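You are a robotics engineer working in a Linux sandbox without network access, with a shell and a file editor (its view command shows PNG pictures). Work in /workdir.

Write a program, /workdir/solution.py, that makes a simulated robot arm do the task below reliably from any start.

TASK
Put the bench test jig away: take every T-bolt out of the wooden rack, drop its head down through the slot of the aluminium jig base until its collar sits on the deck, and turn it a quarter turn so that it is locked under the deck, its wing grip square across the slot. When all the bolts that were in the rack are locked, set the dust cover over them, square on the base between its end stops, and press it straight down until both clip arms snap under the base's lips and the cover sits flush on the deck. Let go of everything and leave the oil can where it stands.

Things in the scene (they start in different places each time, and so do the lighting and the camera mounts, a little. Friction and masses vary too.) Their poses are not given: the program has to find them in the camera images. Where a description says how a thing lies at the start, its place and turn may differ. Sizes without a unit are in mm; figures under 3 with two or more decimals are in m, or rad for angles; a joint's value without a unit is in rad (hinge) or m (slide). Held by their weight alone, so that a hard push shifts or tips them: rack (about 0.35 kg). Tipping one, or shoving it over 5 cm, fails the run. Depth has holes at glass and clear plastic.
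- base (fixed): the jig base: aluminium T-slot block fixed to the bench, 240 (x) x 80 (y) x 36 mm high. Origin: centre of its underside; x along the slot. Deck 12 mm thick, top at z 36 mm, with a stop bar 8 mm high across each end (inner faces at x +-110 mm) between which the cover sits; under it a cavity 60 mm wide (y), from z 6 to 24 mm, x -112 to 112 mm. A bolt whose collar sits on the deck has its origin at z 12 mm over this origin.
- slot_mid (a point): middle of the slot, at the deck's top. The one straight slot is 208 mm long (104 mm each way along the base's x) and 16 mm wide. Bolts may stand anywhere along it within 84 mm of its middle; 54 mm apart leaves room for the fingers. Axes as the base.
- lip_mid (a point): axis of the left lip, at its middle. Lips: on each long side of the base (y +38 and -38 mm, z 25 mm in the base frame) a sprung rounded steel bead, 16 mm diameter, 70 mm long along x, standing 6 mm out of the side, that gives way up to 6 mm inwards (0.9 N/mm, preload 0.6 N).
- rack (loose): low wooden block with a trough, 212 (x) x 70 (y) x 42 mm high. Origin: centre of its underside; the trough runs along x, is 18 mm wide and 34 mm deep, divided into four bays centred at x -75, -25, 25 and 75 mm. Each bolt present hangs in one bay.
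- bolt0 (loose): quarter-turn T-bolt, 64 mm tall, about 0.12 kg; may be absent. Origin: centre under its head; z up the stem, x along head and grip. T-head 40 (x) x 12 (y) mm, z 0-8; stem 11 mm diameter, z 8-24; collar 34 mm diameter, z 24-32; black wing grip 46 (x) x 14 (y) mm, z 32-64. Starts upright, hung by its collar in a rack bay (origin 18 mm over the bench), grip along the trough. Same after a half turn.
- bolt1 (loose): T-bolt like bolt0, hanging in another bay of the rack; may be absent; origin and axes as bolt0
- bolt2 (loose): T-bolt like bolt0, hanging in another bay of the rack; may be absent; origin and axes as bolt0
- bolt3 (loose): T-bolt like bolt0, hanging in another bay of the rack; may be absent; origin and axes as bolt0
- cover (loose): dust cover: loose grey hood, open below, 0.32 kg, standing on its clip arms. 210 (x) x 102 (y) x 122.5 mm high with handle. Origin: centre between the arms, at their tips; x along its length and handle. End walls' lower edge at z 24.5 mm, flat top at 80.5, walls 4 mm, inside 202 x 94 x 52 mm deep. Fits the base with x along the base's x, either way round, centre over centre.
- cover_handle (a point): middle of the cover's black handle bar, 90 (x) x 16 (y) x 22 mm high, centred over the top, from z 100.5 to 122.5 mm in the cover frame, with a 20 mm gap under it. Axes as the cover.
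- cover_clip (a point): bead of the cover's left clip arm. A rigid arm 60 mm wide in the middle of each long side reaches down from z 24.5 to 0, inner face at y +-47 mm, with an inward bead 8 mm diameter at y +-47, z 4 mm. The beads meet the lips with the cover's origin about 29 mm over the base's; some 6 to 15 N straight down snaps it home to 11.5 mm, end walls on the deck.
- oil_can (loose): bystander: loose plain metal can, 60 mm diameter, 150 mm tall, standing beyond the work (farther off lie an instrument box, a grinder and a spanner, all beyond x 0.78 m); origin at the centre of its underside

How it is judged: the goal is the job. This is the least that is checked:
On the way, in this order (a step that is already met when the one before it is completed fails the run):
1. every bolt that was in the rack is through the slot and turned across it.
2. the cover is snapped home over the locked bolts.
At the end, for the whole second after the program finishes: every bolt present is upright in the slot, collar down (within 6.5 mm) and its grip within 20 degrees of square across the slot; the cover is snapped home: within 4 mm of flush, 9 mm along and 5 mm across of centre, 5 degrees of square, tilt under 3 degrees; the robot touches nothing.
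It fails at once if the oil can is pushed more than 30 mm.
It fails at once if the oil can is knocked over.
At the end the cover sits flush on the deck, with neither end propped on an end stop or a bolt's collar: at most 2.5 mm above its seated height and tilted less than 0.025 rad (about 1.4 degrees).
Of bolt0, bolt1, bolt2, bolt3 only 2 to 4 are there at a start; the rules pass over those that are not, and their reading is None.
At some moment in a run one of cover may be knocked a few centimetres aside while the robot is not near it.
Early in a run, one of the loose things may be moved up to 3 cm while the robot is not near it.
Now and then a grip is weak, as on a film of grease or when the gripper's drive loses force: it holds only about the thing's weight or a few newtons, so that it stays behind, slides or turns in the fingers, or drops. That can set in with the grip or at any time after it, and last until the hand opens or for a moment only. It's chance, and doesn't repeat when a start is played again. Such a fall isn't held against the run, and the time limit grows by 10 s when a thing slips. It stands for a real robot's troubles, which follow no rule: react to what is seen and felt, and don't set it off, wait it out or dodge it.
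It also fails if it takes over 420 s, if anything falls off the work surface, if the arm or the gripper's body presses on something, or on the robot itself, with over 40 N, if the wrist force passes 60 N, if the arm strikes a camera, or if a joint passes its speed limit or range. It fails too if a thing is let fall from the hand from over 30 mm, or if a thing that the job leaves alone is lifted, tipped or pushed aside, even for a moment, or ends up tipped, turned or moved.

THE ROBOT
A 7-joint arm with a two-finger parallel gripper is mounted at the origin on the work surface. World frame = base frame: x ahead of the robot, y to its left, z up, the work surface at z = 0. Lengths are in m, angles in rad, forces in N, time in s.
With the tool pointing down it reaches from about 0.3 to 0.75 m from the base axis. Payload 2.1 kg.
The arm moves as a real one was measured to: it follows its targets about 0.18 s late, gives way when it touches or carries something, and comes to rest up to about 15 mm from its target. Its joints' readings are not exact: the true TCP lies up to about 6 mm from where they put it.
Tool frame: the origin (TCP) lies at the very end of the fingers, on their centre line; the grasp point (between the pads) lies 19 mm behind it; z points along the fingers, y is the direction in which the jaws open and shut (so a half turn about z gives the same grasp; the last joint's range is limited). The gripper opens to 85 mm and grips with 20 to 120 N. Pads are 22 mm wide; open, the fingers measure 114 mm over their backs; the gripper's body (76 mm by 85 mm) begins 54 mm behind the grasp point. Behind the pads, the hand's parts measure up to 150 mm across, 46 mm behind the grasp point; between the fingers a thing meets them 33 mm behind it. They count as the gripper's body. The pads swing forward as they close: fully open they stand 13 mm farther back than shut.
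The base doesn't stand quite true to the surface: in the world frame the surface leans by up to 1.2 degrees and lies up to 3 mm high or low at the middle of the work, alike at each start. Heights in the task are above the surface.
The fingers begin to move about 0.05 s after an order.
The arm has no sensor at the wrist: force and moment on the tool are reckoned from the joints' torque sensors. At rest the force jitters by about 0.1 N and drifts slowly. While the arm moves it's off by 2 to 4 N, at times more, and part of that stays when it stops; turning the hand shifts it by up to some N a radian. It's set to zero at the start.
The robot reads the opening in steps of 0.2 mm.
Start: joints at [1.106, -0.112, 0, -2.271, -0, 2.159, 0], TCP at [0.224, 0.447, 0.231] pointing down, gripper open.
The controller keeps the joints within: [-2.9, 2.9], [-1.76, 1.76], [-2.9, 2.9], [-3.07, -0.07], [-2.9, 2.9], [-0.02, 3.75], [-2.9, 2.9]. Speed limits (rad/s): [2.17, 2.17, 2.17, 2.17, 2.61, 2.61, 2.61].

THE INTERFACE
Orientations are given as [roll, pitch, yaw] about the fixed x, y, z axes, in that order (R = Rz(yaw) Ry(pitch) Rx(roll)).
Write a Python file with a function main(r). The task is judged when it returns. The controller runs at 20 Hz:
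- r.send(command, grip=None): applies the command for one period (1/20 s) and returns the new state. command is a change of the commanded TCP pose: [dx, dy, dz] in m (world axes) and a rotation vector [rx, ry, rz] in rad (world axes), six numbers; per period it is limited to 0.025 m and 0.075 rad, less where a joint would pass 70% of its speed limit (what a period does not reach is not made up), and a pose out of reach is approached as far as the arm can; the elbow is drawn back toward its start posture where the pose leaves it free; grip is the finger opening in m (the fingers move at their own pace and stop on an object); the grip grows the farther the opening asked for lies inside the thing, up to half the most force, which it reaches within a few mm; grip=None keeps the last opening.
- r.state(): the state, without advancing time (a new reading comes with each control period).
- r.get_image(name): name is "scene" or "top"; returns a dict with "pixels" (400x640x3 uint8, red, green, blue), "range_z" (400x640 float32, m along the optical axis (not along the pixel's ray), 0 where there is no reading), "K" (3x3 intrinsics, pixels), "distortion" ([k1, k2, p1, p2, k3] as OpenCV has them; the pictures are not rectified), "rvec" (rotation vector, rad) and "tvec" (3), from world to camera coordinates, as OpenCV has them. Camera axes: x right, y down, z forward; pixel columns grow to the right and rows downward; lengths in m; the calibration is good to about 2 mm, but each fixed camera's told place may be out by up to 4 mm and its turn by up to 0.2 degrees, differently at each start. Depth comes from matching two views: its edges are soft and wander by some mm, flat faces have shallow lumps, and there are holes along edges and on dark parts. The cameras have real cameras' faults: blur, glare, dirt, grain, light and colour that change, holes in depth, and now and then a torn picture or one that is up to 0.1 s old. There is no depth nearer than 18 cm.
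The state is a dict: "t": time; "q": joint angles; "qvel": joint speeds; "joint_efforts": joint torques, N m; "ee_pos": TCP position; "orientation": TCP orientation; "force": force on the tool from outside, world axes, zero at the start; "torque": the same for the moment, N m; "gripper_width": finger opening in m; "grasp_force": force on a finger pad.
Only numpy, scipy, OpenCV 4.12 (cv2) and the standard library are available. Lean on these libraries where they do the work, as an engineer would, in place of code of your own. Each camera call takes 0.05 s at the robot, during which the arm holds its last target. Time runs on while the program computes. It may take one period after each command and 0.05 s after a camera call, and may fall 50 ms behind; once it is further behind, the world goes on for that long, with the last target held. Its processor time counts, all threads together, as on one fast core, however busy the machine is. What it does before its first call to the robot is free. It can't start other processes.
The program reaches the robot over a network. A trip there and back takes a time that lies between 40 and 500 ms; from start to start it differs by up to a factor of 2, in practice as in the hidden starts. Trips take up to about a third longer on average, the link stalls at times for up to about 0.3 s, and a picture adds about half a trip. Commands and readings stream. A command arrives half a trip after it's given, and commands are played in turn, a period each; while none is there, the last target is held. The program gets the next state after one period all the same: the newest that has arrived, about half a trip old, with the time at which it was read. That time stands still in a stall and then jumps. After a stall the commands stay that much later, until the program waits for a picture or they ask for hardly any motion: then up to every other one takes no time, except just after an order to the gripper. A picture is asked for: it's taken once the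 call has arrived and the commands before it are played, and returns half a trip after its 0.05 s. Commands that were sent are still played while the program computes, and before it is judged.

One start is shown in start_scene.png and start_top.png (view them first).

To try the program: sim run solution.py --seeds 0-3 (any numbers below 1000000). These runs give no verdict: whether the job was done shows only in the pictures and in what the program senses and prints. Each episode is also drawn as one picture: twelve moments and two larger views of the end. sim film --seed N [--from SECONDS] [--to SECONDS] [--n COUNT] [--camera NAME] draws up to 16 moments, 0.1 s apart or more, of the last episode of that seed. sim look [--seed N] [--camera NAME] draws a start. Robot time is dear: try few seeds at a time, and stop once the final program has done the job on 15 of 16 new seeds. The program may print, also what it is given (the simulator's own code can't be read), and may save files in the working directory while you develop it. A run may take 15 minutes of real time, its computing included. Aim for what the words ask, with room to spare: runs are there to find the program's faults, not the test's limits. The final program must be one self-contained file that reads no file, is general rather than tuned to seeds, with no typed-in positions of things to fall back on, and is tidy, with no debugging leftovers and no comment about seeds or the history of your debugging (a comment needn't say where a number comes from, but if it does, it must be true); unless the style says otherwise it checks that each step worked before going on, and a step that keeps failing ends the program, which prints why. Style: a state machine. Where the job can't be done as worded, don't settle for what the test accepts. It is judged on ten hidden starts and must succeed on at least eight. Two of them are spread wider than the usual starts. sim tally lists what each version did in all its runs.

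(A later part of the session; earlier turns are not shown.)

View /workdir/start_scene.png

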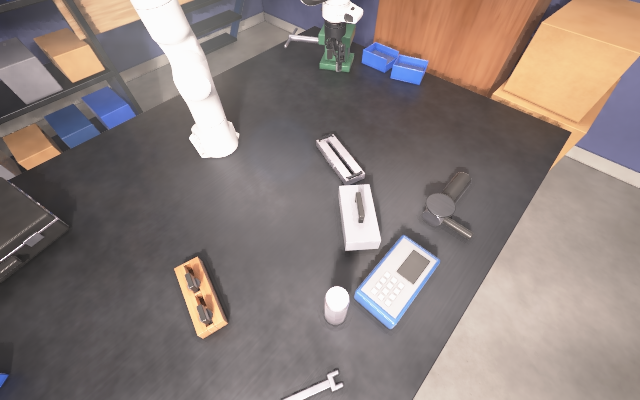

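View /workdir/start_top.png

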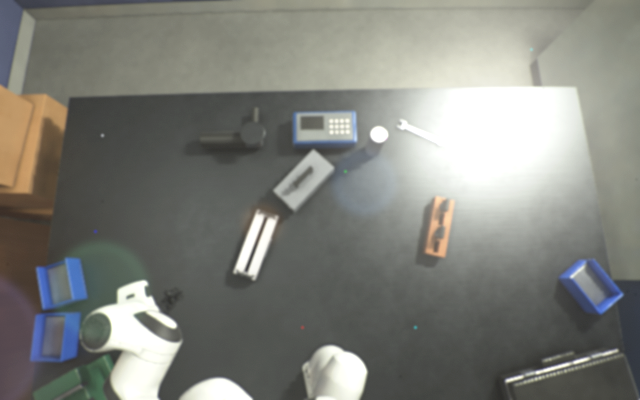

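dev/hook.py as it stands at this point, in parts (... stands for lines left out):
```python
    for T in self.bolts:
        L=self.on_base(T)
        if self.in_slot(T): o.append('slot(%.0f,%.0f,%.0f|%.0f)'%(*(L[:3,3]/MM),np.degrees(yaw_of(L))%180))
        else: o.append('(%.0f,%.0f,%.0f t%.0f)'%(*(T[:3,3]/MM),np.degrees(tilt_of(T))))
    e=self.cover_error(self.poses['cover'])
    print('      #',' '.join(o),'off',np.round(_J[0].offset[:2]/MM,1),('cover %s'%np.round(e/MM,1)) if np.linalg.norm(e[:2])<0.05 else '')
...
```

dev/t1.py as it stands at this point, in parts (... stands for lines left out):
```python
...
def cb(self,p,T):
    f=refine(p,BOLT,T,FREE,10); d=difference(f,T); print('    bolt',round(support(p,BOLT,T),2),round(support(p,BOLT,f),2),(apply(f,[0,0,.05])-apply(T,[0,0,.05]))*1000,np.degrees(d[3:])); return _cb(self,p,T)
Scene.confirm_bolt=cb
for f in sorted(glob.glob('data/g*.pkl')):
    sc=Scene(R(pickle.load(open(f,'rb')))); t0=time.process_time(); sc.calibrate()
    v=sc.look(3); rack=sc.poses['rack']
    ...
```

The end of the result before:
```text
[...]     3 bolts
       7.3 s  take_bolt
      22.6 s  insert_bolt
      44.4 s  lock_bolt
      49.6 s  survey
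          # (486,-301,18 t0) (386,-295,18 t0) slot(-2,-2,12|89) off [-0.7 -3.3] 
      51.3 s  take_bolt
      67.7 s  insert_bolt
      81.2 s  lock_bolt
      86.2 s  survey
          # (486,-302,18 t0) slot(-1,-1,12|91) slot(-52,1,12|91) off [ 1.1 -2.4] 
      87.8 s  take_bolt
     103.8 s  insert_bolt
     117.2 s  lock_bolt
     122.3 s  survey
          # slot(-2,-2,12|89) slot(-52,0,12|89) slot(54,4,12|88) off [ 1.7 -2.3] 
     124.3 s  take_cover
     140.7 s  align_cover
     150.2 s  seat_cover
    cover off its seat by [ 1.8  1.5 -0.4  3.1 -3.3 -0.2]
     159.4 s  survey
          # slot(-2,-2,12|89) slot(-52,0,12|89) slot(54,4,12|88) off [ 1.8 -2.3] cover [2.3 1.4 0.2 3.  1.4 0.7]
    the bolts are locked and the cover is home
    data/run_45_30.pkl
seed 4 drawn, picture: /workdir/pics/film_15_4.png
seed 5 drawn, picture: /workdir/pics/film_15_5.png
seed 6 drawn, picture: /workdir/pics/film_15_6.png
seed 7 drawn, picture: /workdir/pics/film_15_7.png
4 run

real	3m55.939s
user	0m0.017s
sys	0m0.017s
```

```bash
cd /workdir; python3 dev/pl.py data/run_55_36.pkl 10 19; cp data/p.png data/p1.png; python3 dev/pl.py data/run_53_11.pkl 170 181 10;  cp data/p.png data/p2.png; python3 dev/pl.py data/run_45_30.pkl 25 48; sim film --seed 6 --from 11 --to 18 --n 8 --camera scene
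```

View /workdir/data/p1.png

View /workdir/data/p2.png

View /workdir/data/p.png

```text
picture: /workdir/pics/part_0_6.png
```

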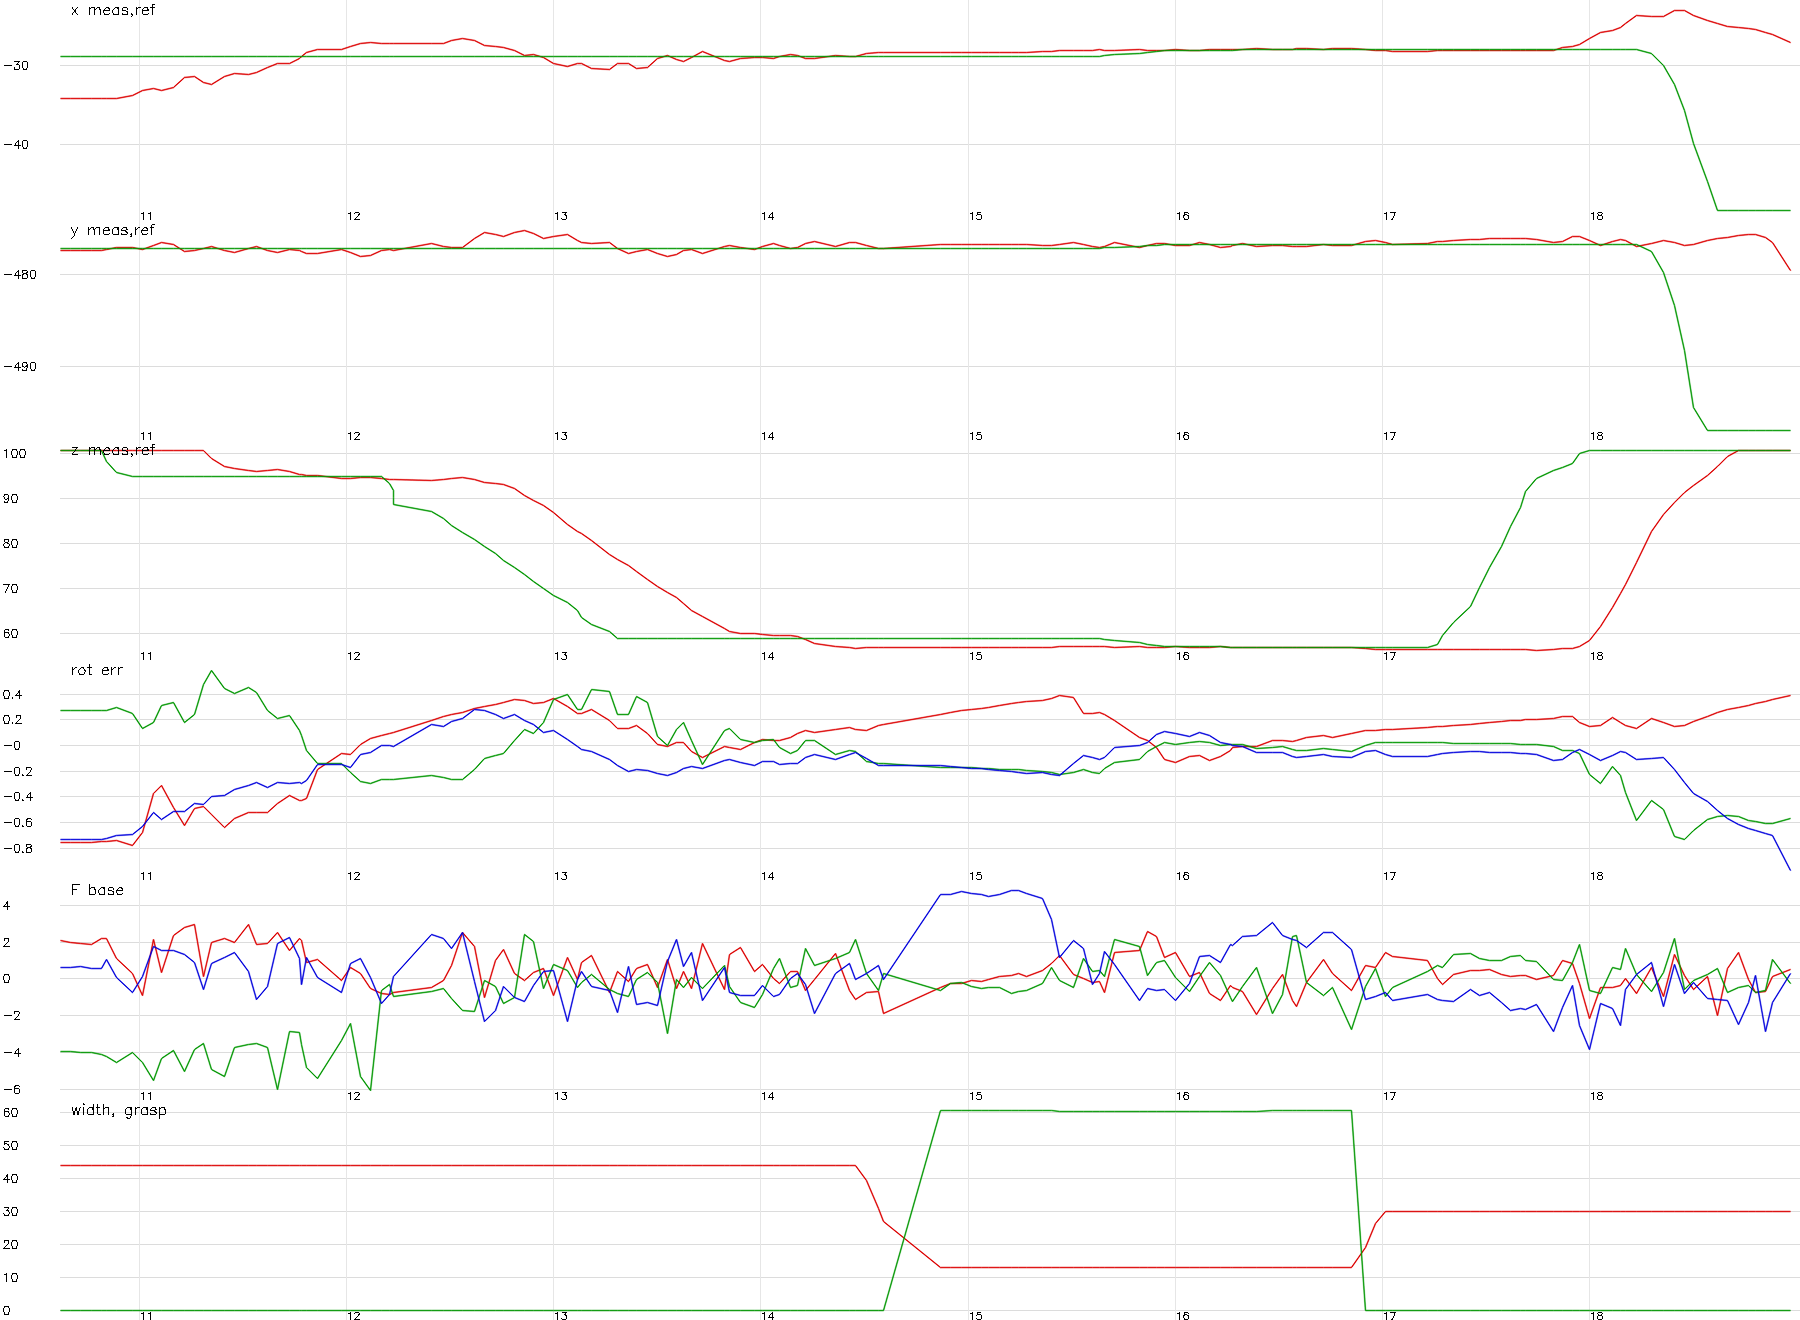

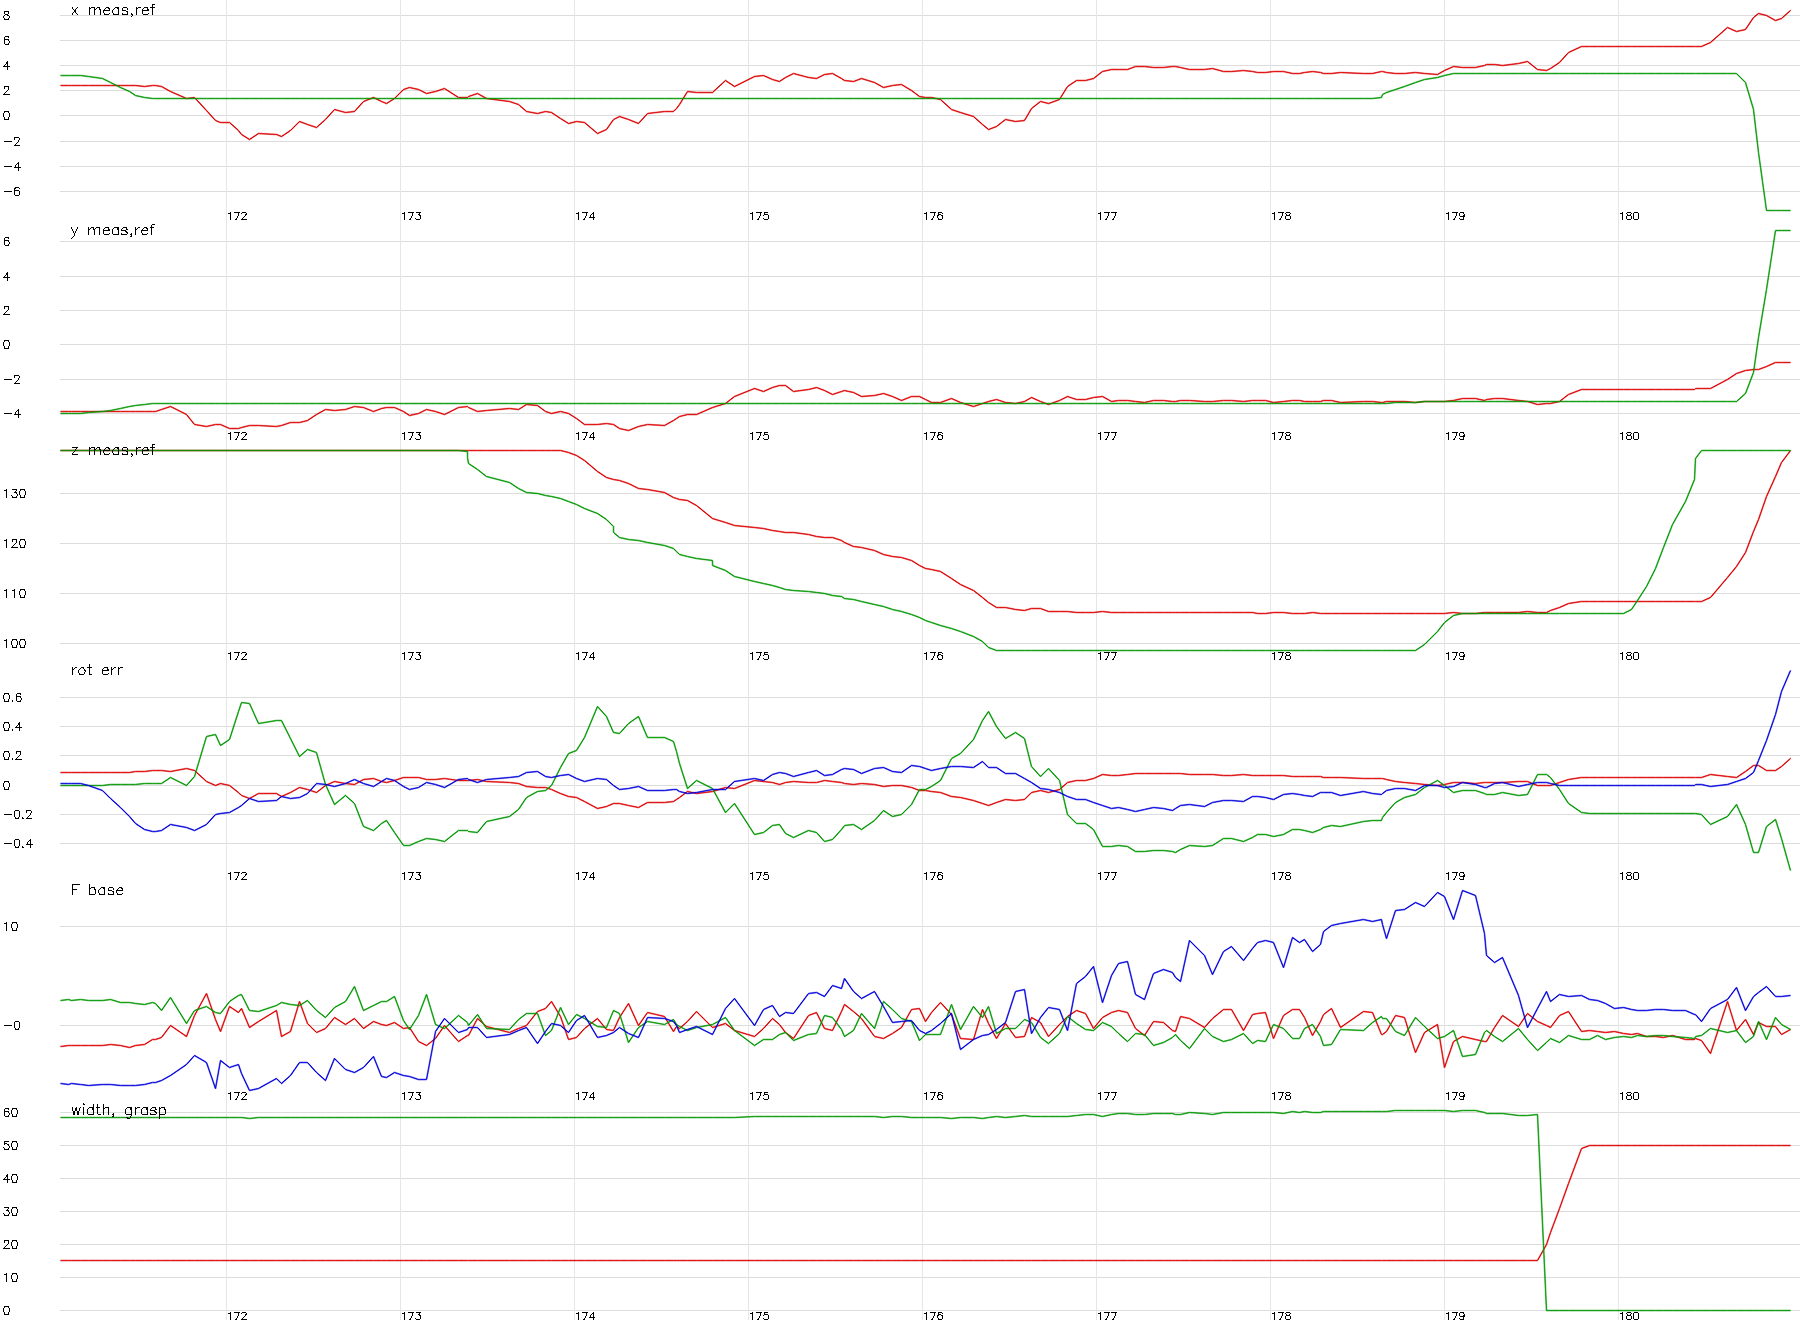

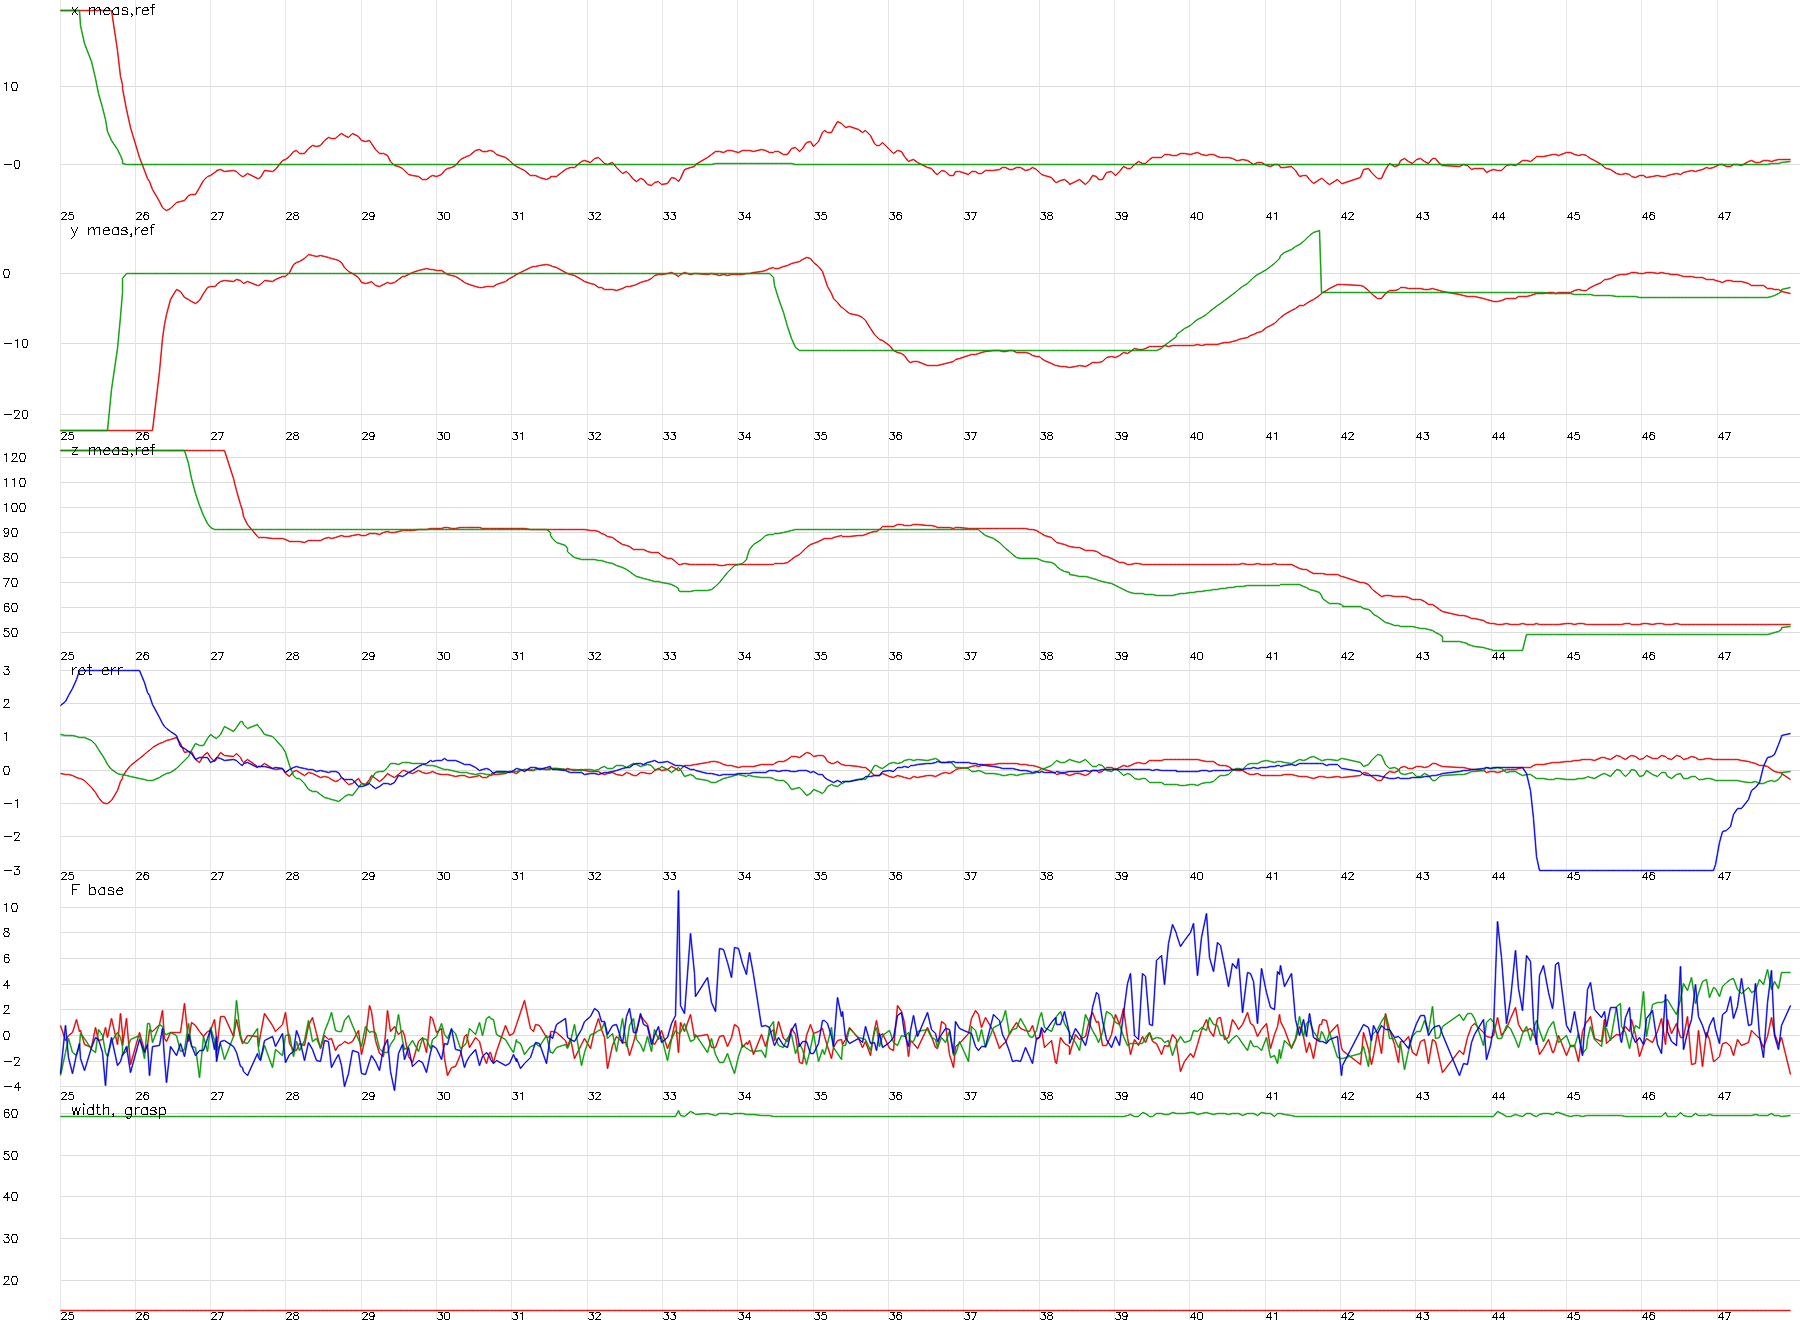

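```bash
cd /workdir; python3 - <<'E'
def rep(s,a,b):
    assert s.count(a)==1,(s.count(a),a); return s.replace(a,b)
s=open('dev/p1.py').read()
s=rep(s,'''def cast(''','''def shifted(shape, shift):
    return [(kind, lo + shift, hi + shift) for kind, lo, hi in shape]


def filled(shape, spacing=0.012):
    """Points throughout the shape's bounding boxes."""
    return np.concatenate([
        np.stack(np.meshgrid(*[np.linspace(a, b, int((b - a) / spacing) + 2) for a, b in zip(lo, hi)]), -1).reshape(-1, 3)
        for _, lo, hi in shape])


def cast(''')
s=rep(s,'''    reach = np.abs(corners(shape)).max()
''','''    middle = pose(z=(corners(shape)[:, 2].min() + corners(shape)[:, 2].max()) / 2)
    shape, T = shifted(shape, -middle[:3, 3]), T @ middle
    reach = np.abs(corners(shape)).max()
''')
s=rep(s,'''            break
    return T
''','''            break
    return T @ inv(middle)


def best_fit(patches, shape, starts, axes, tries, rounds=10):
    """Refine the most promising of the starting poses and return the best result."""
    def cost(T):
        return misfit(patches, [(shape, T)])

    return min((refine(patches, shape, T, axes, rounds) for T in sorted(starts, key=cost)[:tries]), key=cost)
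''')
open('dev/p1.py','w').write(s)

s=open('dev/p2.py').read()
s=rep(s,'''        shape = list(RACK)
        for x in full:
            shift = np.array([x, 0, BOLT_IN_RACK])
            shape += [(kind, lo + shift, hi + shift) for kind, lo, hi in BOLT[2:]]
        return shape, full
''','''        return RACK + [part for x in full for part in shifted(BOLT[2:], (x, 0, BOLT_IN_RACK))], full
''')
s=rep(s,'''        self.clutter = cv2.dilate((self.unexplained(height_map(views)) > 0).astype(np.uint8), np.ones((5, 5))) > 0
        self.clutter &= (GRID[..., 0] > 0.76) | (np.abs(GRID[..., 1]) > 0.55) | (GRID[..., 0] < 0.16)
''','''        outside = (GRID[..., 0] > 0.76) | (np.abs(GRID[..., 1]) > 0.55)
        self.clutter = cv2.dilate(self.unexplained(height_map(views)) * outside, np.ones((3, 3)))
''')
s=rep(s,"        self.clutter = None\n","        self.clutter = np.zeros(GRID_SIZE, np.float32)\n")
s=rep(s,'''        if not fits:
            raise Fault(f"the {name} is not to be seen")
        return max(fits, key=lambda fit: fit[0])[1]
''','''        if not fits:
            raise Fault(f"the {name} is not to be seen")
        return max(fits, key=lambda fit: fit[0])[1]

    def find_askew_cover(self, views, heights):
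        """Find the cover when it does not stand level, as after a fall on to something."""
        excess = self.unexplained(heights, without="cover")
        tall = cv2.morphologyEx((excess > 0.02).astype(np.uint8), cv2.MORPH_CLOSE, np.ones((5, 5)))
        count, labels, stats, _ = cv2.connectedComponentsWithStats(tall)
        if count < 2 or stats[1:, cv2.CC_STAT_AREA].max() < 400:
            raise Fault("the cover is not to be seen")
        blob = (labels == 1 + stats[1:, cv2.CC_STAT_AREA].argmax()) & np.isfinite(heights)
        centre, top = GRID[blob].mean(0), np.median(heights[blob])
        long_way = np.linalg.eigh(np.cov(GRID[blob].T))[1][:, 1]
        level = pose(*centre, top, np.arctan2(long_way[1], long_way[0]))
        leans = np.radians([-40, -20, 0, 20, 40])
        starts = [level @ pose(y=y, roll=roll, pitch=pitch) @ pose(z=-0.0805)
                  for y in (-0.015, 0, 0.015) for roll in leans for pitch in leans / 1.6]
        patches = patches_round(views, COVER, level @ pose(z=-0.0805), self.parts("cover"), margin=12)
        T = best_fit(patches, COVER, starts, FREE, tries=3, rounds=16)
        if support(patches, COVER, T) < 0.7:
            raise Fault("the cover has fallen over")
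        return T
''')
s=rep(s,"            if support(patches, shape, T) > 0.5:","            if support(patches, shape, T) > (0.85 if name == \"cover\" else 0.5):")
s=rep(s,'''        for name in ("cover", "rack", "can"):
            self.poses[name] = self.locate(name, views, heights)
''','''        for name in ("can", "rack"):
            try:
                self.poses[name] = self.locate(name, views, heights)
            except Fault:
                if self.bolt_count is None:
                    raise
        try:
            self.poses["cover"] = self.locate("cover", views, heights)
        except Fault:
            self.poses["cover"] = self.find_askew_cover(views, heights)
''')
a=s.index("    def confirm_bolt"); b=s.index("    def on_base")
s=s[:a]+'''    def confirm_bolt(self, patches, T):
        """The pose of a bolt that is expected upright near T, or None if there is none."""
        if self.in_slot(T):
            T = best_fit(patches, BOLT, [T @ pose(yaw=turn) for turn in np.arange(4) * np.pi / 4], FLAT, tries=4, rounds=6)
        free = refine(patches, BOLT, T, FREE, rounds=10)
        if support(patches, BOLT, free) > support(patches, BOLT, T) + 0.15:
            T = self.plumbed(patches, free)
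        return T if support(patches, BOLT, T) > 0.7 else None

    @staticmethod
    def plumbed(patches, T):
        """The bolt's pose made upright, if that fits about as well."""
        if tilt_of(T) > 0.35:
            return T
        plumb = refine(patches, BOLT, pose(*apply(T, [0, 0, 0.045]), yaw_of(T)) @ pose(z=-0.045), UPRIGHT)
        return plumb if support(patches, BOLT, plumb) > support(patches, BOLT, T) - 0.08 else T

    def known_heights(self, without=None):
        """A height map of all that is known, less one thing (a name, or a bolt's pose)."""
        top = self.clutter.copy()
        for shape, T in self.parts(without if isinstance(without, str) else None) + [(BOLT, T) for T in self.bolts]:
            if T is not without:
                near = np.linalg.norm(GRID - T[:2, 3], axis=-1) < 0.18
                top[near] = np.maximum(top[near], plan_view(shape, T, GRID[near]))
        return top

    def unexplained(self, heights, without=None):
        """By how much the height map stands above everything known."""
        excess = np.nan_to_num(heights - cv2.dilate(self.known_heights(without), np.ones((3, 3))))
        return excess * cv2.morphologyEx((excess > 0.009).astype(np.uint8), cv2.MORPH_OPEN, np.ones((2, 2)))

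    def find_stray(self, views, heights):
        """Find a bolt that lies anywhere and anyhow."""
        excess = self.unexplained(heights)
        others = self.parts() + [(BOLT, T) for T in self.bolts]
        mass = cv2.GaussianBlur(np.minimum(excess, 0.025), (0, 0), 4)
        turns = [pose(yaw=yaw) @ pose(roll=roll) @ pose(yaw=spin) @ pose(z=-0.035)
                 for yaw in np.radians(np.arange(0, 360, 30)) for roll in np.radians([0, 35, 65, 90, 110, 180])
                 for spin in np.radians([0, 45, 90, 135] if 0 < roll < np.pi else [0])]
        found = []
        for _ in range(3):
            cell = np.unravel_index(mass.argmax(), GRID_SIZE)
            if mass[cell] < 0.002:
                break
            distance = np.linalg.norm(GRID - GRID[cell], axis=-1)
            mass[distance < 0.05] = 0
            blob = (distance < 0.04) & (excess > 0)
            centre, top = GRID[blob].mean(0), np.percentile(heights[blob], 95)
            patches = patches_round(views, [box(-45, 45, -45, 45, -60, 10)], pose(*centre, top), others, margin=2)
            starts = [pose(*centre, top - apply(R, BOLT_HULL)[:, 2].max()) @ R for R in turns]
            T = self.plumbed(patches, best_fit(patches, BOLT, starts, FREE, tries=14))
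            if support(patches, BOLT, T) > 0.6:
                found.append((misfit(patches, []) - misfit(patches, [(BOLT, T)]), T))
        if not found:
            raise Fault("a bolt is missing")
        return max(found, key=lambda fit: fit[0])[1]

'''+s[b:]
s=rep(s,"limits = [0.006, 0.005, 0.0025, 0.02, 0.016, 0.06]","limits = [0.007, 0.005, 0.0025, 0.03, 0.018, 0.06]")
s=rep(s,"        top = self.model_heights(self.parts(without) + [(BOLT, T) for T in self.bolts])\n","        top = self.known_heights(without)\n")
s=s[:s.index("\n\nBOLT_CENTRED")]
s=rep(s,"COVER_SEATED = 0.0115\n",'''COVER_SEATED = 0.0115
BOLT_HULL = np.r_[corners([BOLT[0], BOLT[3]]),
                  [[0.017 * np.cos(a), 0.017 * np.sin(a), z] for a in np.arange(12) * np.pi / 6 for z in (0.024, 0.032)]]
''')
open('dev/p2.py','w').write(s)

s=open('dev/p3.py').read()
a=s.index("def jacobian("); b=s.index("def compliance")
s=s[:a]+'''def link_frames(q):
    frames = [np.eye(4)]
    for (a, d, twist), angle in zip(LINKS, q):
        c, s, ct, st = np.cos(angle), np.sin(angle), 1 - abs(twist), twist
        frames.append(frames[-1] @ [[c, -s, 0, a], [s * ct, c * ct, -st, -st * d], [s * st, c * st, ct, ct * d], [0, 0, 0, 1]])
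    return np.array(frames[1:])


def tool_pose(q):
    return link_frames(q)[-1] @ TO_TOOL


def jacobian(q, length):
    frames = link_frames(q)
    axes = frames[:, :3, 2]
    return np.c_[np.cross(axes, apply(frames[-1], [0, 0, length]) - frames[:, :3, 3]), axes].T


def joints_for(T):
    """Joint angles for a tool pose, elbow up and well inside the limits; None if there are none."""
    bearing = np.arctan2(T[1, 3], T[0, 3])
    q = np.array([bearing, 0.3, 0, -2.1, 0, 2.4, wrap(bearing - yaw_of(T))])
    moving = [0, 1, 3, 4, 5, 6]
    for _ in range(20):
        error = difference(T, tool_pose(q))
        if np.abs(error).max() < 1e-4:
            q[6] = wrap(q[6])
            return q if np.all((q > JOINTS_LOW) & (q < JOINTS_HIGH)) else None
        step = np.linalg.lstsq(jacobian(q, TOOL)[:, moving], error, rcond=1e-3)[0]
        q[moving] += step / max(1, np.abs(step).max() / 0.4)
    return None


'''+s[b:]
s=rep(s,"FLANGE, TOOL = 0.107, 0.2804\n",'''FLANGE, TOOL = 0.107, 0.2804
TO_TOOL = pose(z=TOOL)
JOINTS_LOW = np.array([-2.0, -1.2, -1, -2.85, -1.7, 0.6, -2.65])
JOINTS_HIGH = np.array([2.0, 1.5, 1, -0.8, 1.7, 2.9, 2.65])
''')
s=rep(s,'''class Lost(Fault):
    """The thing in the hand is gone."""


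''','')
s=rep(s,'''        self.readings = deque(maxlen=40)
        self.forces = deque(maxlen=40)
''','''        self.readings = deque(maxlen=40)
        self.forces = deque(maxlen=40)
        self.state = None
        self.fresh = True
''')
s=rep(s,'''        self.state = state
        roll''','''        self.fresh = not self.readings or state["t"] > self.state["t"]
        if not self.fresh:
            return
        self.state = state
        roll''')
s=rep(s,"        self.held_width = None\n        self.guarded","        self.holding = False\n        self.guarded")
s=rep(s,"self.trim + 1.2 * PERIOD * error","self.trim + self.fresh * 0.9 * PERIOD * error")
s=rep(s,"0.9 * error + self.ripple","0.5 * error + self.ripple")
s=rep(s,'''        if self.held_width and self.width < self.held_width - 0.008:
            self.held_width = None
            raise Lost("the thing slipped out of the hand")
''','''        if self.holding and self.width < 0.005:
            self.holding = False
            raise Fault("the thing slipped out of the hand")
''')
a=s.index("    def fingers("); b=s.index("# ---------------------------------------------------------------- the job")
s=s[:a]+'''    def fingers(self, opening):
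        """Order an opening and wait until the fingers have stopped."""
        self.opening, self.holding = opening, False
        widths = [self.width]
        for k in range(60):
            self.tick(NONE, ripple=False)
            if self.fresh:
                widths.append(self.width)
            moved = abs(widths[-1] - widths[0]) > 0.001
            if k >= (8 if moved else 24) and np.ptp(widths[-5:]) < 0.0005:
                return

    def grasp(self, narrowest, widest):
        self.fingers(0.0)
        if not narrowest < self.width < widest or self.state["grasp_force"] < FIRM:
            raise Fault(f"bad grasp: {self.width / MM:.1f} mm, {self.state['grasp_force']:.0f} N")
        self.holding = True

    def lift(self, step):
        """Raise the thing in the hand by a vector, and make sure that it came along in a firm grip."""
        start = self.ref
        seconds = np.linalg.norm(step) / 0.045
        for u in np.minimum(np.arange(PERIOD, seconds + 0.6, PERIOD) / seconds, 1):
            self.ref = nudged(start, np.r_[u * u * (3 - 2 * u) * np.asarray(step), 0, 0, 0])
            self.tick(NOT_HEIGHT)
            if self.state["grasp_force"] < FIRM:
                raise Fault("the grip is weak")


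'''+s[b:]
s=rep(s,"NONE = np.zeros(6)\n","NONE = np.zeros(6)\nFIRM = 35  # N on a pad; a sound grip gives about 60\n")
s=rep(s,'''    def settle(''','''    def swing_joints(self, goal):
        """Go to any pose, all joints turning evenly."""
        start, end = np.asarray(self.state["q"]), joints_for(self.bench @ goal)
        if end is None:
            raise Fault("the pose is out of reach")
        start = start + np.linalg.pinv(jacobian(start, TOOL)) @ difference(self.bench @ self.ref, tool_pose(start))
        self.trim *= 0.5
        seconds = max(np.max(np.abs(end - start) / [0.4, 0.4, 0.4, 0.5, 0.6, 0.6, 0.75]), 1.0)
        self.follow(lambda u: inv(self.bench) @ tool_pose(start + u * (end - start)), seconds, servo=NONE, ripple=False)

    def settle(''')
s=rep(s,"        arm.grasp(0.014)\n        scene.bolts = [T for T in scene.bolts if T is not self.target]\n        arm.line(grasp @ pose(z=-0.04), speed=0.05, servo=NOT_HEIGHT, ripple=True)\n",
"        arm.grasp(0.010, 0.018)\n        self.forget_target()\n        arm.lift(-0.04 * grasp[:3, 2])\n")
s=rep(s,"        self.arm.grasp(0.014)\n        self.scene.bolts = [T for T in self.scene.bolts if T is not self.target]\n","        self.arm.grasp(0.010, 0.018)\n        self.forget_target()\n")
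s=rep(s,"arm.grasp(0.016)","arm.grasp(0.012, 0.020)")
s=rep(s,"        arm.to_height(grasp[2, 3] + 0.05, 0.05, ripple=True)\n","        arm.lift([0, 0, 0.05])\n")
s=rep(s,"        if arm.held_width:\n","        if arm.holding:\n")
s=rep(s,"        seen = refine(patches, COVER, seen, (0, 1, 2, 4, 5), rounds=14)\n","""        starts = [seen @ pose(z=0.11 - sag, pitch=pitch) @ pose(z=-0.11) for sag in (0, 0.01) for pitch in (-0.2, 0, 0.2)]
        seen = best_fit(patches, COVER, starts, (0, 1, 2, 4, 5), tries=2, rounds=14)
""")
s=rep(s,'''            arm.tick(ATTITUDE, brace=0.7)
            if arm.force[2] > (10 if arm.pose[2, 3] < home + 0.003 else 23) and''','''            arm.tick(NOT_HEIGHT, brace=0.7)
            if arm.force[2] > (14 if arm.pose[2, 3] < home + 0.003 else 22) and''')
s=rep(s,'''        print("cover off its seat by", np.round(self.scene.cover_error(arm.pose @ self.grip) / MM, 1))
''','''        if arm.pose[2, 3] > home + 0.0035:
            raise Fault("the cover does not go home")
''')
s=rep(s,'''        raise Fault("a bolt lies on its side")
''','''        return self.stand_bolt_up
''')
s=rep(s,'''        arm = self.arm
        z = self.scene.skyline''','''        arm = self.arm
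        if tilt_of(arm.ref @ pose(roll=np.pi)) > 0.4:
            arm.to_height(HIGH)
            x, y = arm.ref[:2, 3] * np.clip(0.5 / np.hypot(*arm.ref[:2, 3]), 0.85, 1.15)
            arm.swing_joints(pointing_down(x, y, HIGH, np.arctan2(y, x) - np.clip(arm.state["q"][6], -2, 2)))
        z = self.scene.skyline''')
s=rep(s,'''    def free_station(''','''    def forget_target(self):
        self.scene.bolts = [T for T in self.scene.bolts if T is not self.target]

    def free_station(''')
s=rep(s,'''    def take_cover(''','''    def stand_bolt_up(self):
        """Take a fallen bolt with the hand aslant, turn it upright in the air and stand it on the bench."""
        arm = self.arm
        room = Room(self.scene, self.target)
        pick = room.slanting_grasp(self.target)
        place = None if pick is None else room.standing_place(pick, self.target)
        if place is None:
            return self.move_bolt_clear
        arm.opening = FALLEN_OPENING
        arm.to_height(HIGH)
        arm.swing_joints(at_height(self.for_arm(pick), HIGH))
        self.pick_fallen(pick, 0.008, 0.052)
        arm.to_height(HIGH)
        arm.swing_joints(at_height(self.for_arm(place), HIGH))
        self.set_down(place)
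        arm.fingers(0.075)
        arm.line(arm.ref @ pose(z=-0.05), speed=0.04, ripple=True)
        return self.survey

    def move_bolt_clear(self):
        """Take a fallen bolt from straight above and lay it where the hand can come at it aslant."""
        arm = self.arm
        room = Room(self.scene, self.target)
        pick, opening = room.plumb_grasp(self.target)
        pick = self.handy(pick)
        place = room.lying_place(pick, self.target)
        arm.opening = opening
        self.go_over(at_height(self.for_arm(pick), pick[2, 3] + 0.05))
        self.pick_fallen(pick, 0.008, 0.072)
        self.go_over(at_height(self.for_arm(place), place[2, 3] + 0.03), below=0.02)
        self.set_down(place)
        self.let_go(opening)
        return self.survey

    def pick_fallen(self, pick, narrowest, widest):
        """Feel down to whatever the bolt lies on, leave the pads room to swing forward, and lift."""
        arm = self.arm
        pick = self.for_arm(pick)
        self.lower_to(at_height(pick, pick[2, 3] + 0.04), 0.0015)
        arm.zero_force()
        if arm.sink(pick[2, 3] - 0.008):
            if arm.pose[2, 3] > pick[2, 3] + 0.012:
                raise Fault("the fingers met something on the way down")
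            arm.line(at_height(pick, arm.pose[2, 3] + 0.004), speed=0.04, ripple=True)
        else:
            arm.line(at_height(pick, pick[2, 3] - 0.004), speed=0.04, ripple=True)
        arm.hold(0.8, servo=NOT_HEIGHT)
        arm.grasp(narrowest, widest)
        self.forget_target()
        arm.lift([0, 0, 0.03])

    def set_down(self, place):
        arm = self.arm
        self.lower_to(at_height(self.for_arm(place), place[2, 3] + 0.025), 0.002)
        arm.zero_force()
        if not arm.sink(place[2, 3] - 0.025):
            raise Fault("the bolt does not meet the bench")
        arm.relax()
        arm.hold(0.5, servo=NONE, ripple=False)

    def take_cover(''')
s=rep(s,'''# ---------------------------------------------------------------- the job
''','''# ---------------------------------------------------------------- room to pick up a fallen bolt

HALF_TURN = pose(yaw=np.pi)
HIGH = 0.23
FALLEN_OPENING = 0.068
WRIST = filled([box(-42, 42, -42, 42, -175, -73), box(-50, 50, -50, 50, -350, -175), box(0, 80, 0, 80, -220, -175)])
FOREARM = filled([box(-70, 70, -70, 70, -70, -70)], 0.02)


def at_height(T, z):
    T = T.copy()
    T[2, 3] = z
    return T


def hand_points(opening):
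    half = opening / 2 / MM
    return np.r_[WRIST, filled([box(-11, 11, half, half + 14, -45, -8), box(-11, 11, -half - 14, -half, -45, -8),
                                box(-20, 20, -half - 32, half + 32, -110, -45)], 0.008)]


def over_bolt(T, along):
    """A level frame on a fallen bolt's axis, `along` from its head, with x toward the head."""
    return pose(*apply(T, [0, 0, along]), np.arctan2(-T[1, 2], -T[0, 2]))


class Room:
    """Searches for tool poses that the arm can take without touching anything."""

    def __init__(self, scene, bolt):
        self.bench = scene.bench
        known = scene.known_heights(without=bolt)
        self.tops = cv2.dilate(known, np.ones((3, 3)))
        self.hand = hand_points(FALLEN_OPENING)
        free = cv2.distanceTransform((known < 0.008).astype(np.uint8), cv2.DIST_L2, 5) * CELL
        radius = np.linalg.norm(GRID, axis=-1)
        good = (free > 0.065) & (radius > 0.36) & (radius < 0.66) & (GRID[..., 0] > 0.28) & (np.abs(GRID[..., 1]) < 0.42)
        spots = GRID[::10, ::10][good[::10, ::10]]
        self.spots = sorted(spots, key=lambda p: np.linalg.norm(p - bolt[:2, 3]) + 2 * abs(np.hypot(*p) - 0.5))

    def intrusion(self, points):
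        """How far the deepest of the points lies inside something."""
        cell = np.clip(np.round((points[:, :2] - GRID_FROM) / CELL).astype(int), 0, np.array(GRID_SIZE) - 1)
        return np.max(self.tops[tuple(cell.T)] - points[:, 2])

    def posture(self, T):
        """Joint angles over the tool pose T if the arm can come straight down to it, else None."""
        if self.intrusion(apply(T, self.hand)) > 0:
            return None
        q = joints_for(self.bench @ T)
        if q is None:
            return None
        elbow, wrist = apply(inv(self.bench), link_frames(q)[[3, 4], :3, 3])
        if self.intrusion(np.concatenate([FOREARM + p for p in np.linspace(elbow, wrist, 5)])) > -0.02:
            return None
        return joints_for(self.bench @ at_height(T, HIGH))

    def slanting_grasp(self, bolt):
        """A grasp across the wing grip that leans about half way toward the bolt's axis."""
        tilt = tilt_of(bolt)
        options = []
        for extra in (0, -0.15, 0.15, -0.3):
            lean = tilt / 2 + extra
            if max(lean, tilt - lean) > 1.0:
                continue
            T = over_bolt(bolt, 0.044) @ pose(z=-0.006, pitch=-lean) @ pointing_down(0, 0, 0, 0)
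            T[2, 3] = max(T[2, 3], 0.004 + 0.011 * np.sin(lean))
            for option in (T, T @ HALF_TURN):
                q = self.posture(option)
                if q is not None:
                    options.append((abs(q[6]), option))
            if options:
                return min(options, key=lambda o: o[0])[1]
        return None

    def standing_place(self, pick, bolt):
        """The tool pose that stands the bolt on its head at a free spot."""
        start = self.posture(pick)
        for spot in self.spots[:25]:
            options = []
            for yaw in np.radians(np.arange(0, 360, 30)):
                T = pose(*spot, yaw=yaw) @ inv(bolt) @ pick
                q = self.posture(T)
                if q is not None and all(tool_pose(between)[2, 3] > 0.2 for between in np.linspace(start, q, 8)):
                    options.append((np.abs(q - start) @ [1, 1, 1, 1, 1, 1, 0.5], T))
            if options:
                return min(options, key=lambda o: o[0])[1]
        return None

    def plumb_grasp(self, bolt):
        """The freest grasp from straight above, across the grip or from end to end; and its opening."""
        options = []
        for along, turn, opening, bias in ((0.048, 0, FALLEN_OPENING, 0), (0.048, 0, 0.058, 0.002), (0.032, np.pi / 2, 0.084, 0.004)):
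            T = over_bolt(bolt, along) @ pointing_down(0, 0, -0.012, turn)
            T[2, 3] = max(T[2, 3], 0.002)
            options.append((max(self.intrusion(apply(T, hand_points(opening))), 0) + bias, T, opening))
        return min(options, key=lambda o: o[0])[1:]

    def lying_place(self, pick, bolt):
        """The tool pose that lays the bolt where a slanting grasp is possible."""
        flat = pose(z=0.017, pitch=-np.pi / 2) @ pose(z=-0.028, yaw=np.pi / 2)
        for spot in self.spots:
            bearing = np.arctan2(spot[1], spot[0])
            for heading in bearing + np.radians([100, -100, 125, -125, 75, -75]):
                T = pose(*spot, yaw=heading) @ inv(over_bolt(bolt, 0.028)) @ pick
                T[2, 3] = pick[2, 3] - apply(bolt, BOLT_HULL)[:, 2].min()
                if self.posture(T) is None:
                    continue
                near = [pose(*spot, yaw=heading + error) @ flat for error in (-0.2, 0, 0.2)]
                if all(self.slanting_grasp(lying) is not None for lying in near):
                    return T
        raise Fault("there is no room to lay the bolt down")


# ---------------------------------------------------------------- the job
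''')
s=rep(s,"HALF_TURN = pose(yaw=np.pi)\nWRIST_RANGE","WRIST_RANGE")
s=rep(s,'''        self.faults = Counter()
''','''        self.faults = Counter()
        self.tries = Counter()
''')
s=rep(s,'''        todo = [T for T in scene.bolts if not scene.locked(T)]
        if not todo:
            if scene.cover_home():
                print("the bolts are locked and the cover is home")
                return None
            return self.take_cover
''','''        todo = [T for T in scene.bolts if not scene.locked(T)]
        if not todo and scene.cover_home():
            print("the bolts are locked and the cover is home")
            return None
        self.tries[len(todo)] += 1
        if self.tries[len(todo)] > 9:
            print("giving up:", "a bolt keeps ending up unlocked" if todo else "the cover keeps ending up off its seat")
            return None
        if not todo:
            return self.take_cover
''')
open('dev/p3.py','w').write(s)
s=open('dev/hook.py').read()
s=s.replace("o.append('(%.0f,%.0f,%.0f t%.0f)'%(*(T[:3,3]/MM),np.degrees(tilt_of(T))))","o.append('(%.0f,%.0f,%.0f t%.0f r%.0f)'%(*(T[:3,3]/MM),np.degrees(tilt_of(T)),np.degrees(np.arcsin(T[2,0]))))")
open('dev/hook.py','w').write(s)
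E
cat > dev/drop.py <<'E'


# dev only: let go of things in mid-carry, to exercise the recovery
_swing=Arm.swing; _follow=Arm.follow; _D={'n':0,'seen':set()}
_ins=Job.insert_bolt
def insert_bolt(self):
    k=sum(map(self.scene.locked,self.scene.bolts))
    if k not in _D['seen'] and len(_D['seen'])<3:
        _D['seen'].add(k); _D['at']=np.random.default_rng().uniform(0.25,0.95)
    return _ins(self)
Job.insert_bolt=insert_bolt
def _s(self,goal,speed=0.24):
    at=_D.pop('at',None)
    if at is None: return _swing(self,goal,speed)
    def f(path,seconds,**o):
        def p(u):
            if u>at and self.opening==0: self.opening=0.03; _D['t']=self.ticks; print('      DROP',round(at,2),np.round(path(u)[:3,3],3))
            if self.opening and self.ticks>_D['t']+10: self.holding=False; raise Fault('test drop')
            return path(u)
        _follow(self,p,seconds,**o)
    self.follow=f
    try: _swing(self,goal,speed)
    finally: del self.follow
    self.holding=False; raise Fault('test drop')
Arm.swing=_s
E
echo 'cat dev/rec.py dev/drop.py > dev/recdrop.py' >> dev/build.sh; sh dev/build.sh
cat > dev/t2.py <<'E'
import pickle,time
exec(open('solution.py').read())
cv2.setNumThreads(1); np.set_printoptions(precision=2,suppress=True,linewidth=150)
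d=pickle.load(open('data/run_53_11.pkl','rb'))
l=d['log'][300]; print(difference(tool_pose(l[8]),l[2]))
import glob
class R:
    def __init__(s,d): s.d={n:[im for m,im,_ in d if m==n] for n in ('scene','top')}; s.k=0
    def get_image(s,n): s.k+=1; return s.d[n][(s.k//2)%len(s.d[n])]
rng=np.random.default_rng(0)
for f in sorted(glob.glob('data/g*.pkl'))[::2]:
    sc=Scene(R(pickle.load(open(f,'rb')))); sc.calibrate(); H=sc.known_heights(); print(f,sc.bolt_count)
    n=0
    while n<8:
        p=rng.uniform([.35,-.35],[.68,.35])
        if H[np.linalg.norm(GRID-p,axis=-1)<0.035].max()>0.005: continue
        n+=1
        T=pose(*p,0.017,rng.uniform(0,6.28))@pose(pitch=-np.pi/2+rng.choice([0,.4,-.3]))@pose(z=-0.028,yaw=np.pi/2); t0=time.process_time()
        room=Room(sc,T); pick=room.slanting_grasp(T); place=None if pick is None else room.standing_place(pick,T)
        if place is not None: print('  direct',p,joints_for(sc.bench@pick),joints_for(sc.bench@place),round(time.process_time()-t0,2))
        else:
            pk,op=room.plumb_grasp(T); pl=room.lying_place(pk,T); T2=pl@inv(pk)@T
            room=Room(sc,T2); g=room.slanting_grasp(T2)
            print('  move',pick is None,p,op,round(room.intrusion(apply(pk,hand_points(op))),3),pl[:3,3],g is not None and room.standing_place(g,T2) is not None,round(time.process_time()-t0,2))
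E
OMP_NUM_THREADS=1 python3 dev/t2.py
```

```text
[ 0.    0.    0.   -0.02  0.01  0.  ]
data/g_0_868.pkl 3
  move True [ 0.36 -0.34] 0.068 -0.014 [ 0.33 -0.39  0.01] True 0.1
  move True [ 0.62 -0.35] 0.068 -0.01 [ 0.33 -0.4   0.  ] True 0.09
  move True [0.36 0.16] 0.068 -0.013 [0.46 0.2  0.01] True 0.1
  move True [ 0.53 -0.14] 0.068 0.026 [ 0.5  -0.12  0.  ] False 0.06
  move True [ 0.36 -0.26] 0.068 0.023 [ 0.33 -0.36  0.01] True 0.09
  move True [ 0.55 -0.08] 0.068 -0.021 [ 0.5  -0.08  0.01] True 0.1
  move True [ 0.45 -0.01] 0.068 -0.013 [ 0.5  -0.04  0.01] True 0.1
  direct [0.47 0.05] [-0.26  0.68  0.   -1.9   0.67  1.8   0.44] [-0.25  0.48  0.   -2.17  1.03  2.03 -2.61] 0.04
data/g_4_1701.pkl 3
  move True [0.48 0.27] 0.084 0.004 [0.42 0.26 0.  ] True 0.08
  direct [0.38 0.23] [ 0.81  0.41  0.   -2.24 -0.61  2.18 -0.52] [ 0.77  0.36  0.   -2.25 -0.78  2.26  2.43] 0.05
  move True [0.43 0.26] 0.068 -0.01 [0.41 0.28 0.  ] True 0.09
  direct [ 0.61 -0.19] [-0.32  0.49  0.   -2.13  1.47  2.82 -2.04] [-0.64  0.33  0.   -2.27  0.84  2.34  0.78] 0.05
  direct [ 0.48 -0.21] [-0.55  0.32  0.   -2.4   1.31  2.62  0.81] [-0.55  0.23  0.   -2.45  1.3   2.63 -2.26] 0.05
  move True [0.45 0.12] 0.068 -0.021 [0.46 0.16 0.01] True 0.08
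  direct [ 0.66 -0.09] [-0.22  0.56  0.   -2.01  1.21  2.69 -1.98] [-0.28  0.26  0.   -2.4  -1.15  2.5  -0.84] 0.05
  move True [ 0.66 -0.04] 0.068 -0.006 [ 0.46 -0.24  0.01] True 0.07
data/g_6_1703.pkl 3
  direct [ 0.51 -0.05] [ 0.09  0.65  0.   -1.78 -0.39  1.92 -0.44] [ 0.09  0.46  0.   -2.05 -0.56  2.07  2.56] 0.05
  move True [ 0.66 -0.03] 0.068 -0.01 [ 0.5  -0.04  0.  ] True 0.07
  move True [0.51 0.02] 0.068 0.023 [ 0.5  -0.04  0.01] True 0.07
  direct [ 0.66 -0.27] [-0.29  0.76  0.   -1.59 -0.42  2.34  1.72] [-0.25  0.86  0.   -1.42 -0.21  1.41 -0.18] 0.04
  move True [0.35 0.25] 0.068 -0.01 [0.33 0.36 0.  ] True 0.07
  move True [0.64 0.23] 0.068 -0.01 [ 0.5  -0.04  0.  ] True 0.07
  move True [ 0.65 -0.16] 0.068 0.064 [ 0.5  -0.12  0.01] True 0.07
  direct [ 0.66 -0.32] [-0.32  0.81  0.   -1.53 -0.63  2.33  1.81] [-0.27  0.71  0.   -1.63 -0.19  1.61 -0.18] 0.05
data/g_8_2900.pkl 2
  move True [0.6  0.01] 0.068 -0.013 [0.5  0.   0.01] True 0.09
  direct [0.67 0.04] [-0.21  0.89  0.   -1.47  0.81  1.96  0.84] [-0.15  0.57  0.   -1.92  0.61  1.88 -2.61] 0.05
  direct [0.43 0.27] [ 0.33  0.34  0.   -2.47  1.68  2.47  0.49] [ 0.32  0.27  0.   -2.47  1.44  2.41 -2.54] 0.05
  direct [0.45 0.06] [ 0.2   0.77  0.   -1.63 -0.1   1.61 -0.08] [-0.22  0.58  0.   -1.89  0.56  1.84 -2.63] 0.04
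  direct [0.62 0.04] [-0.14  0.72  0.   -1.68  0.6   2.07  0.81] [-0.07  0.45  0.   -2.06  0.54  2.09 -2.54] 0.04
  direct [0.62 0.09] [ 0.14  0.47  0.   -2.19 -0.52  2.89  0.89] [ 0.45  0.37  0.   -2.35 -1.31  2.2  -0.54] 0.06
  direct [0.47 0.04] [ 0.24  0.8   0.   -1.59 -0.26  1.62 -0.23] [-0.22  0.58  0.   -1.89  0.56  1.84 -2.63] 0.04
  move True [ 0.4  -0.07] 0.068 -0.01 [0.5 0.  0. ] False 0.05
```

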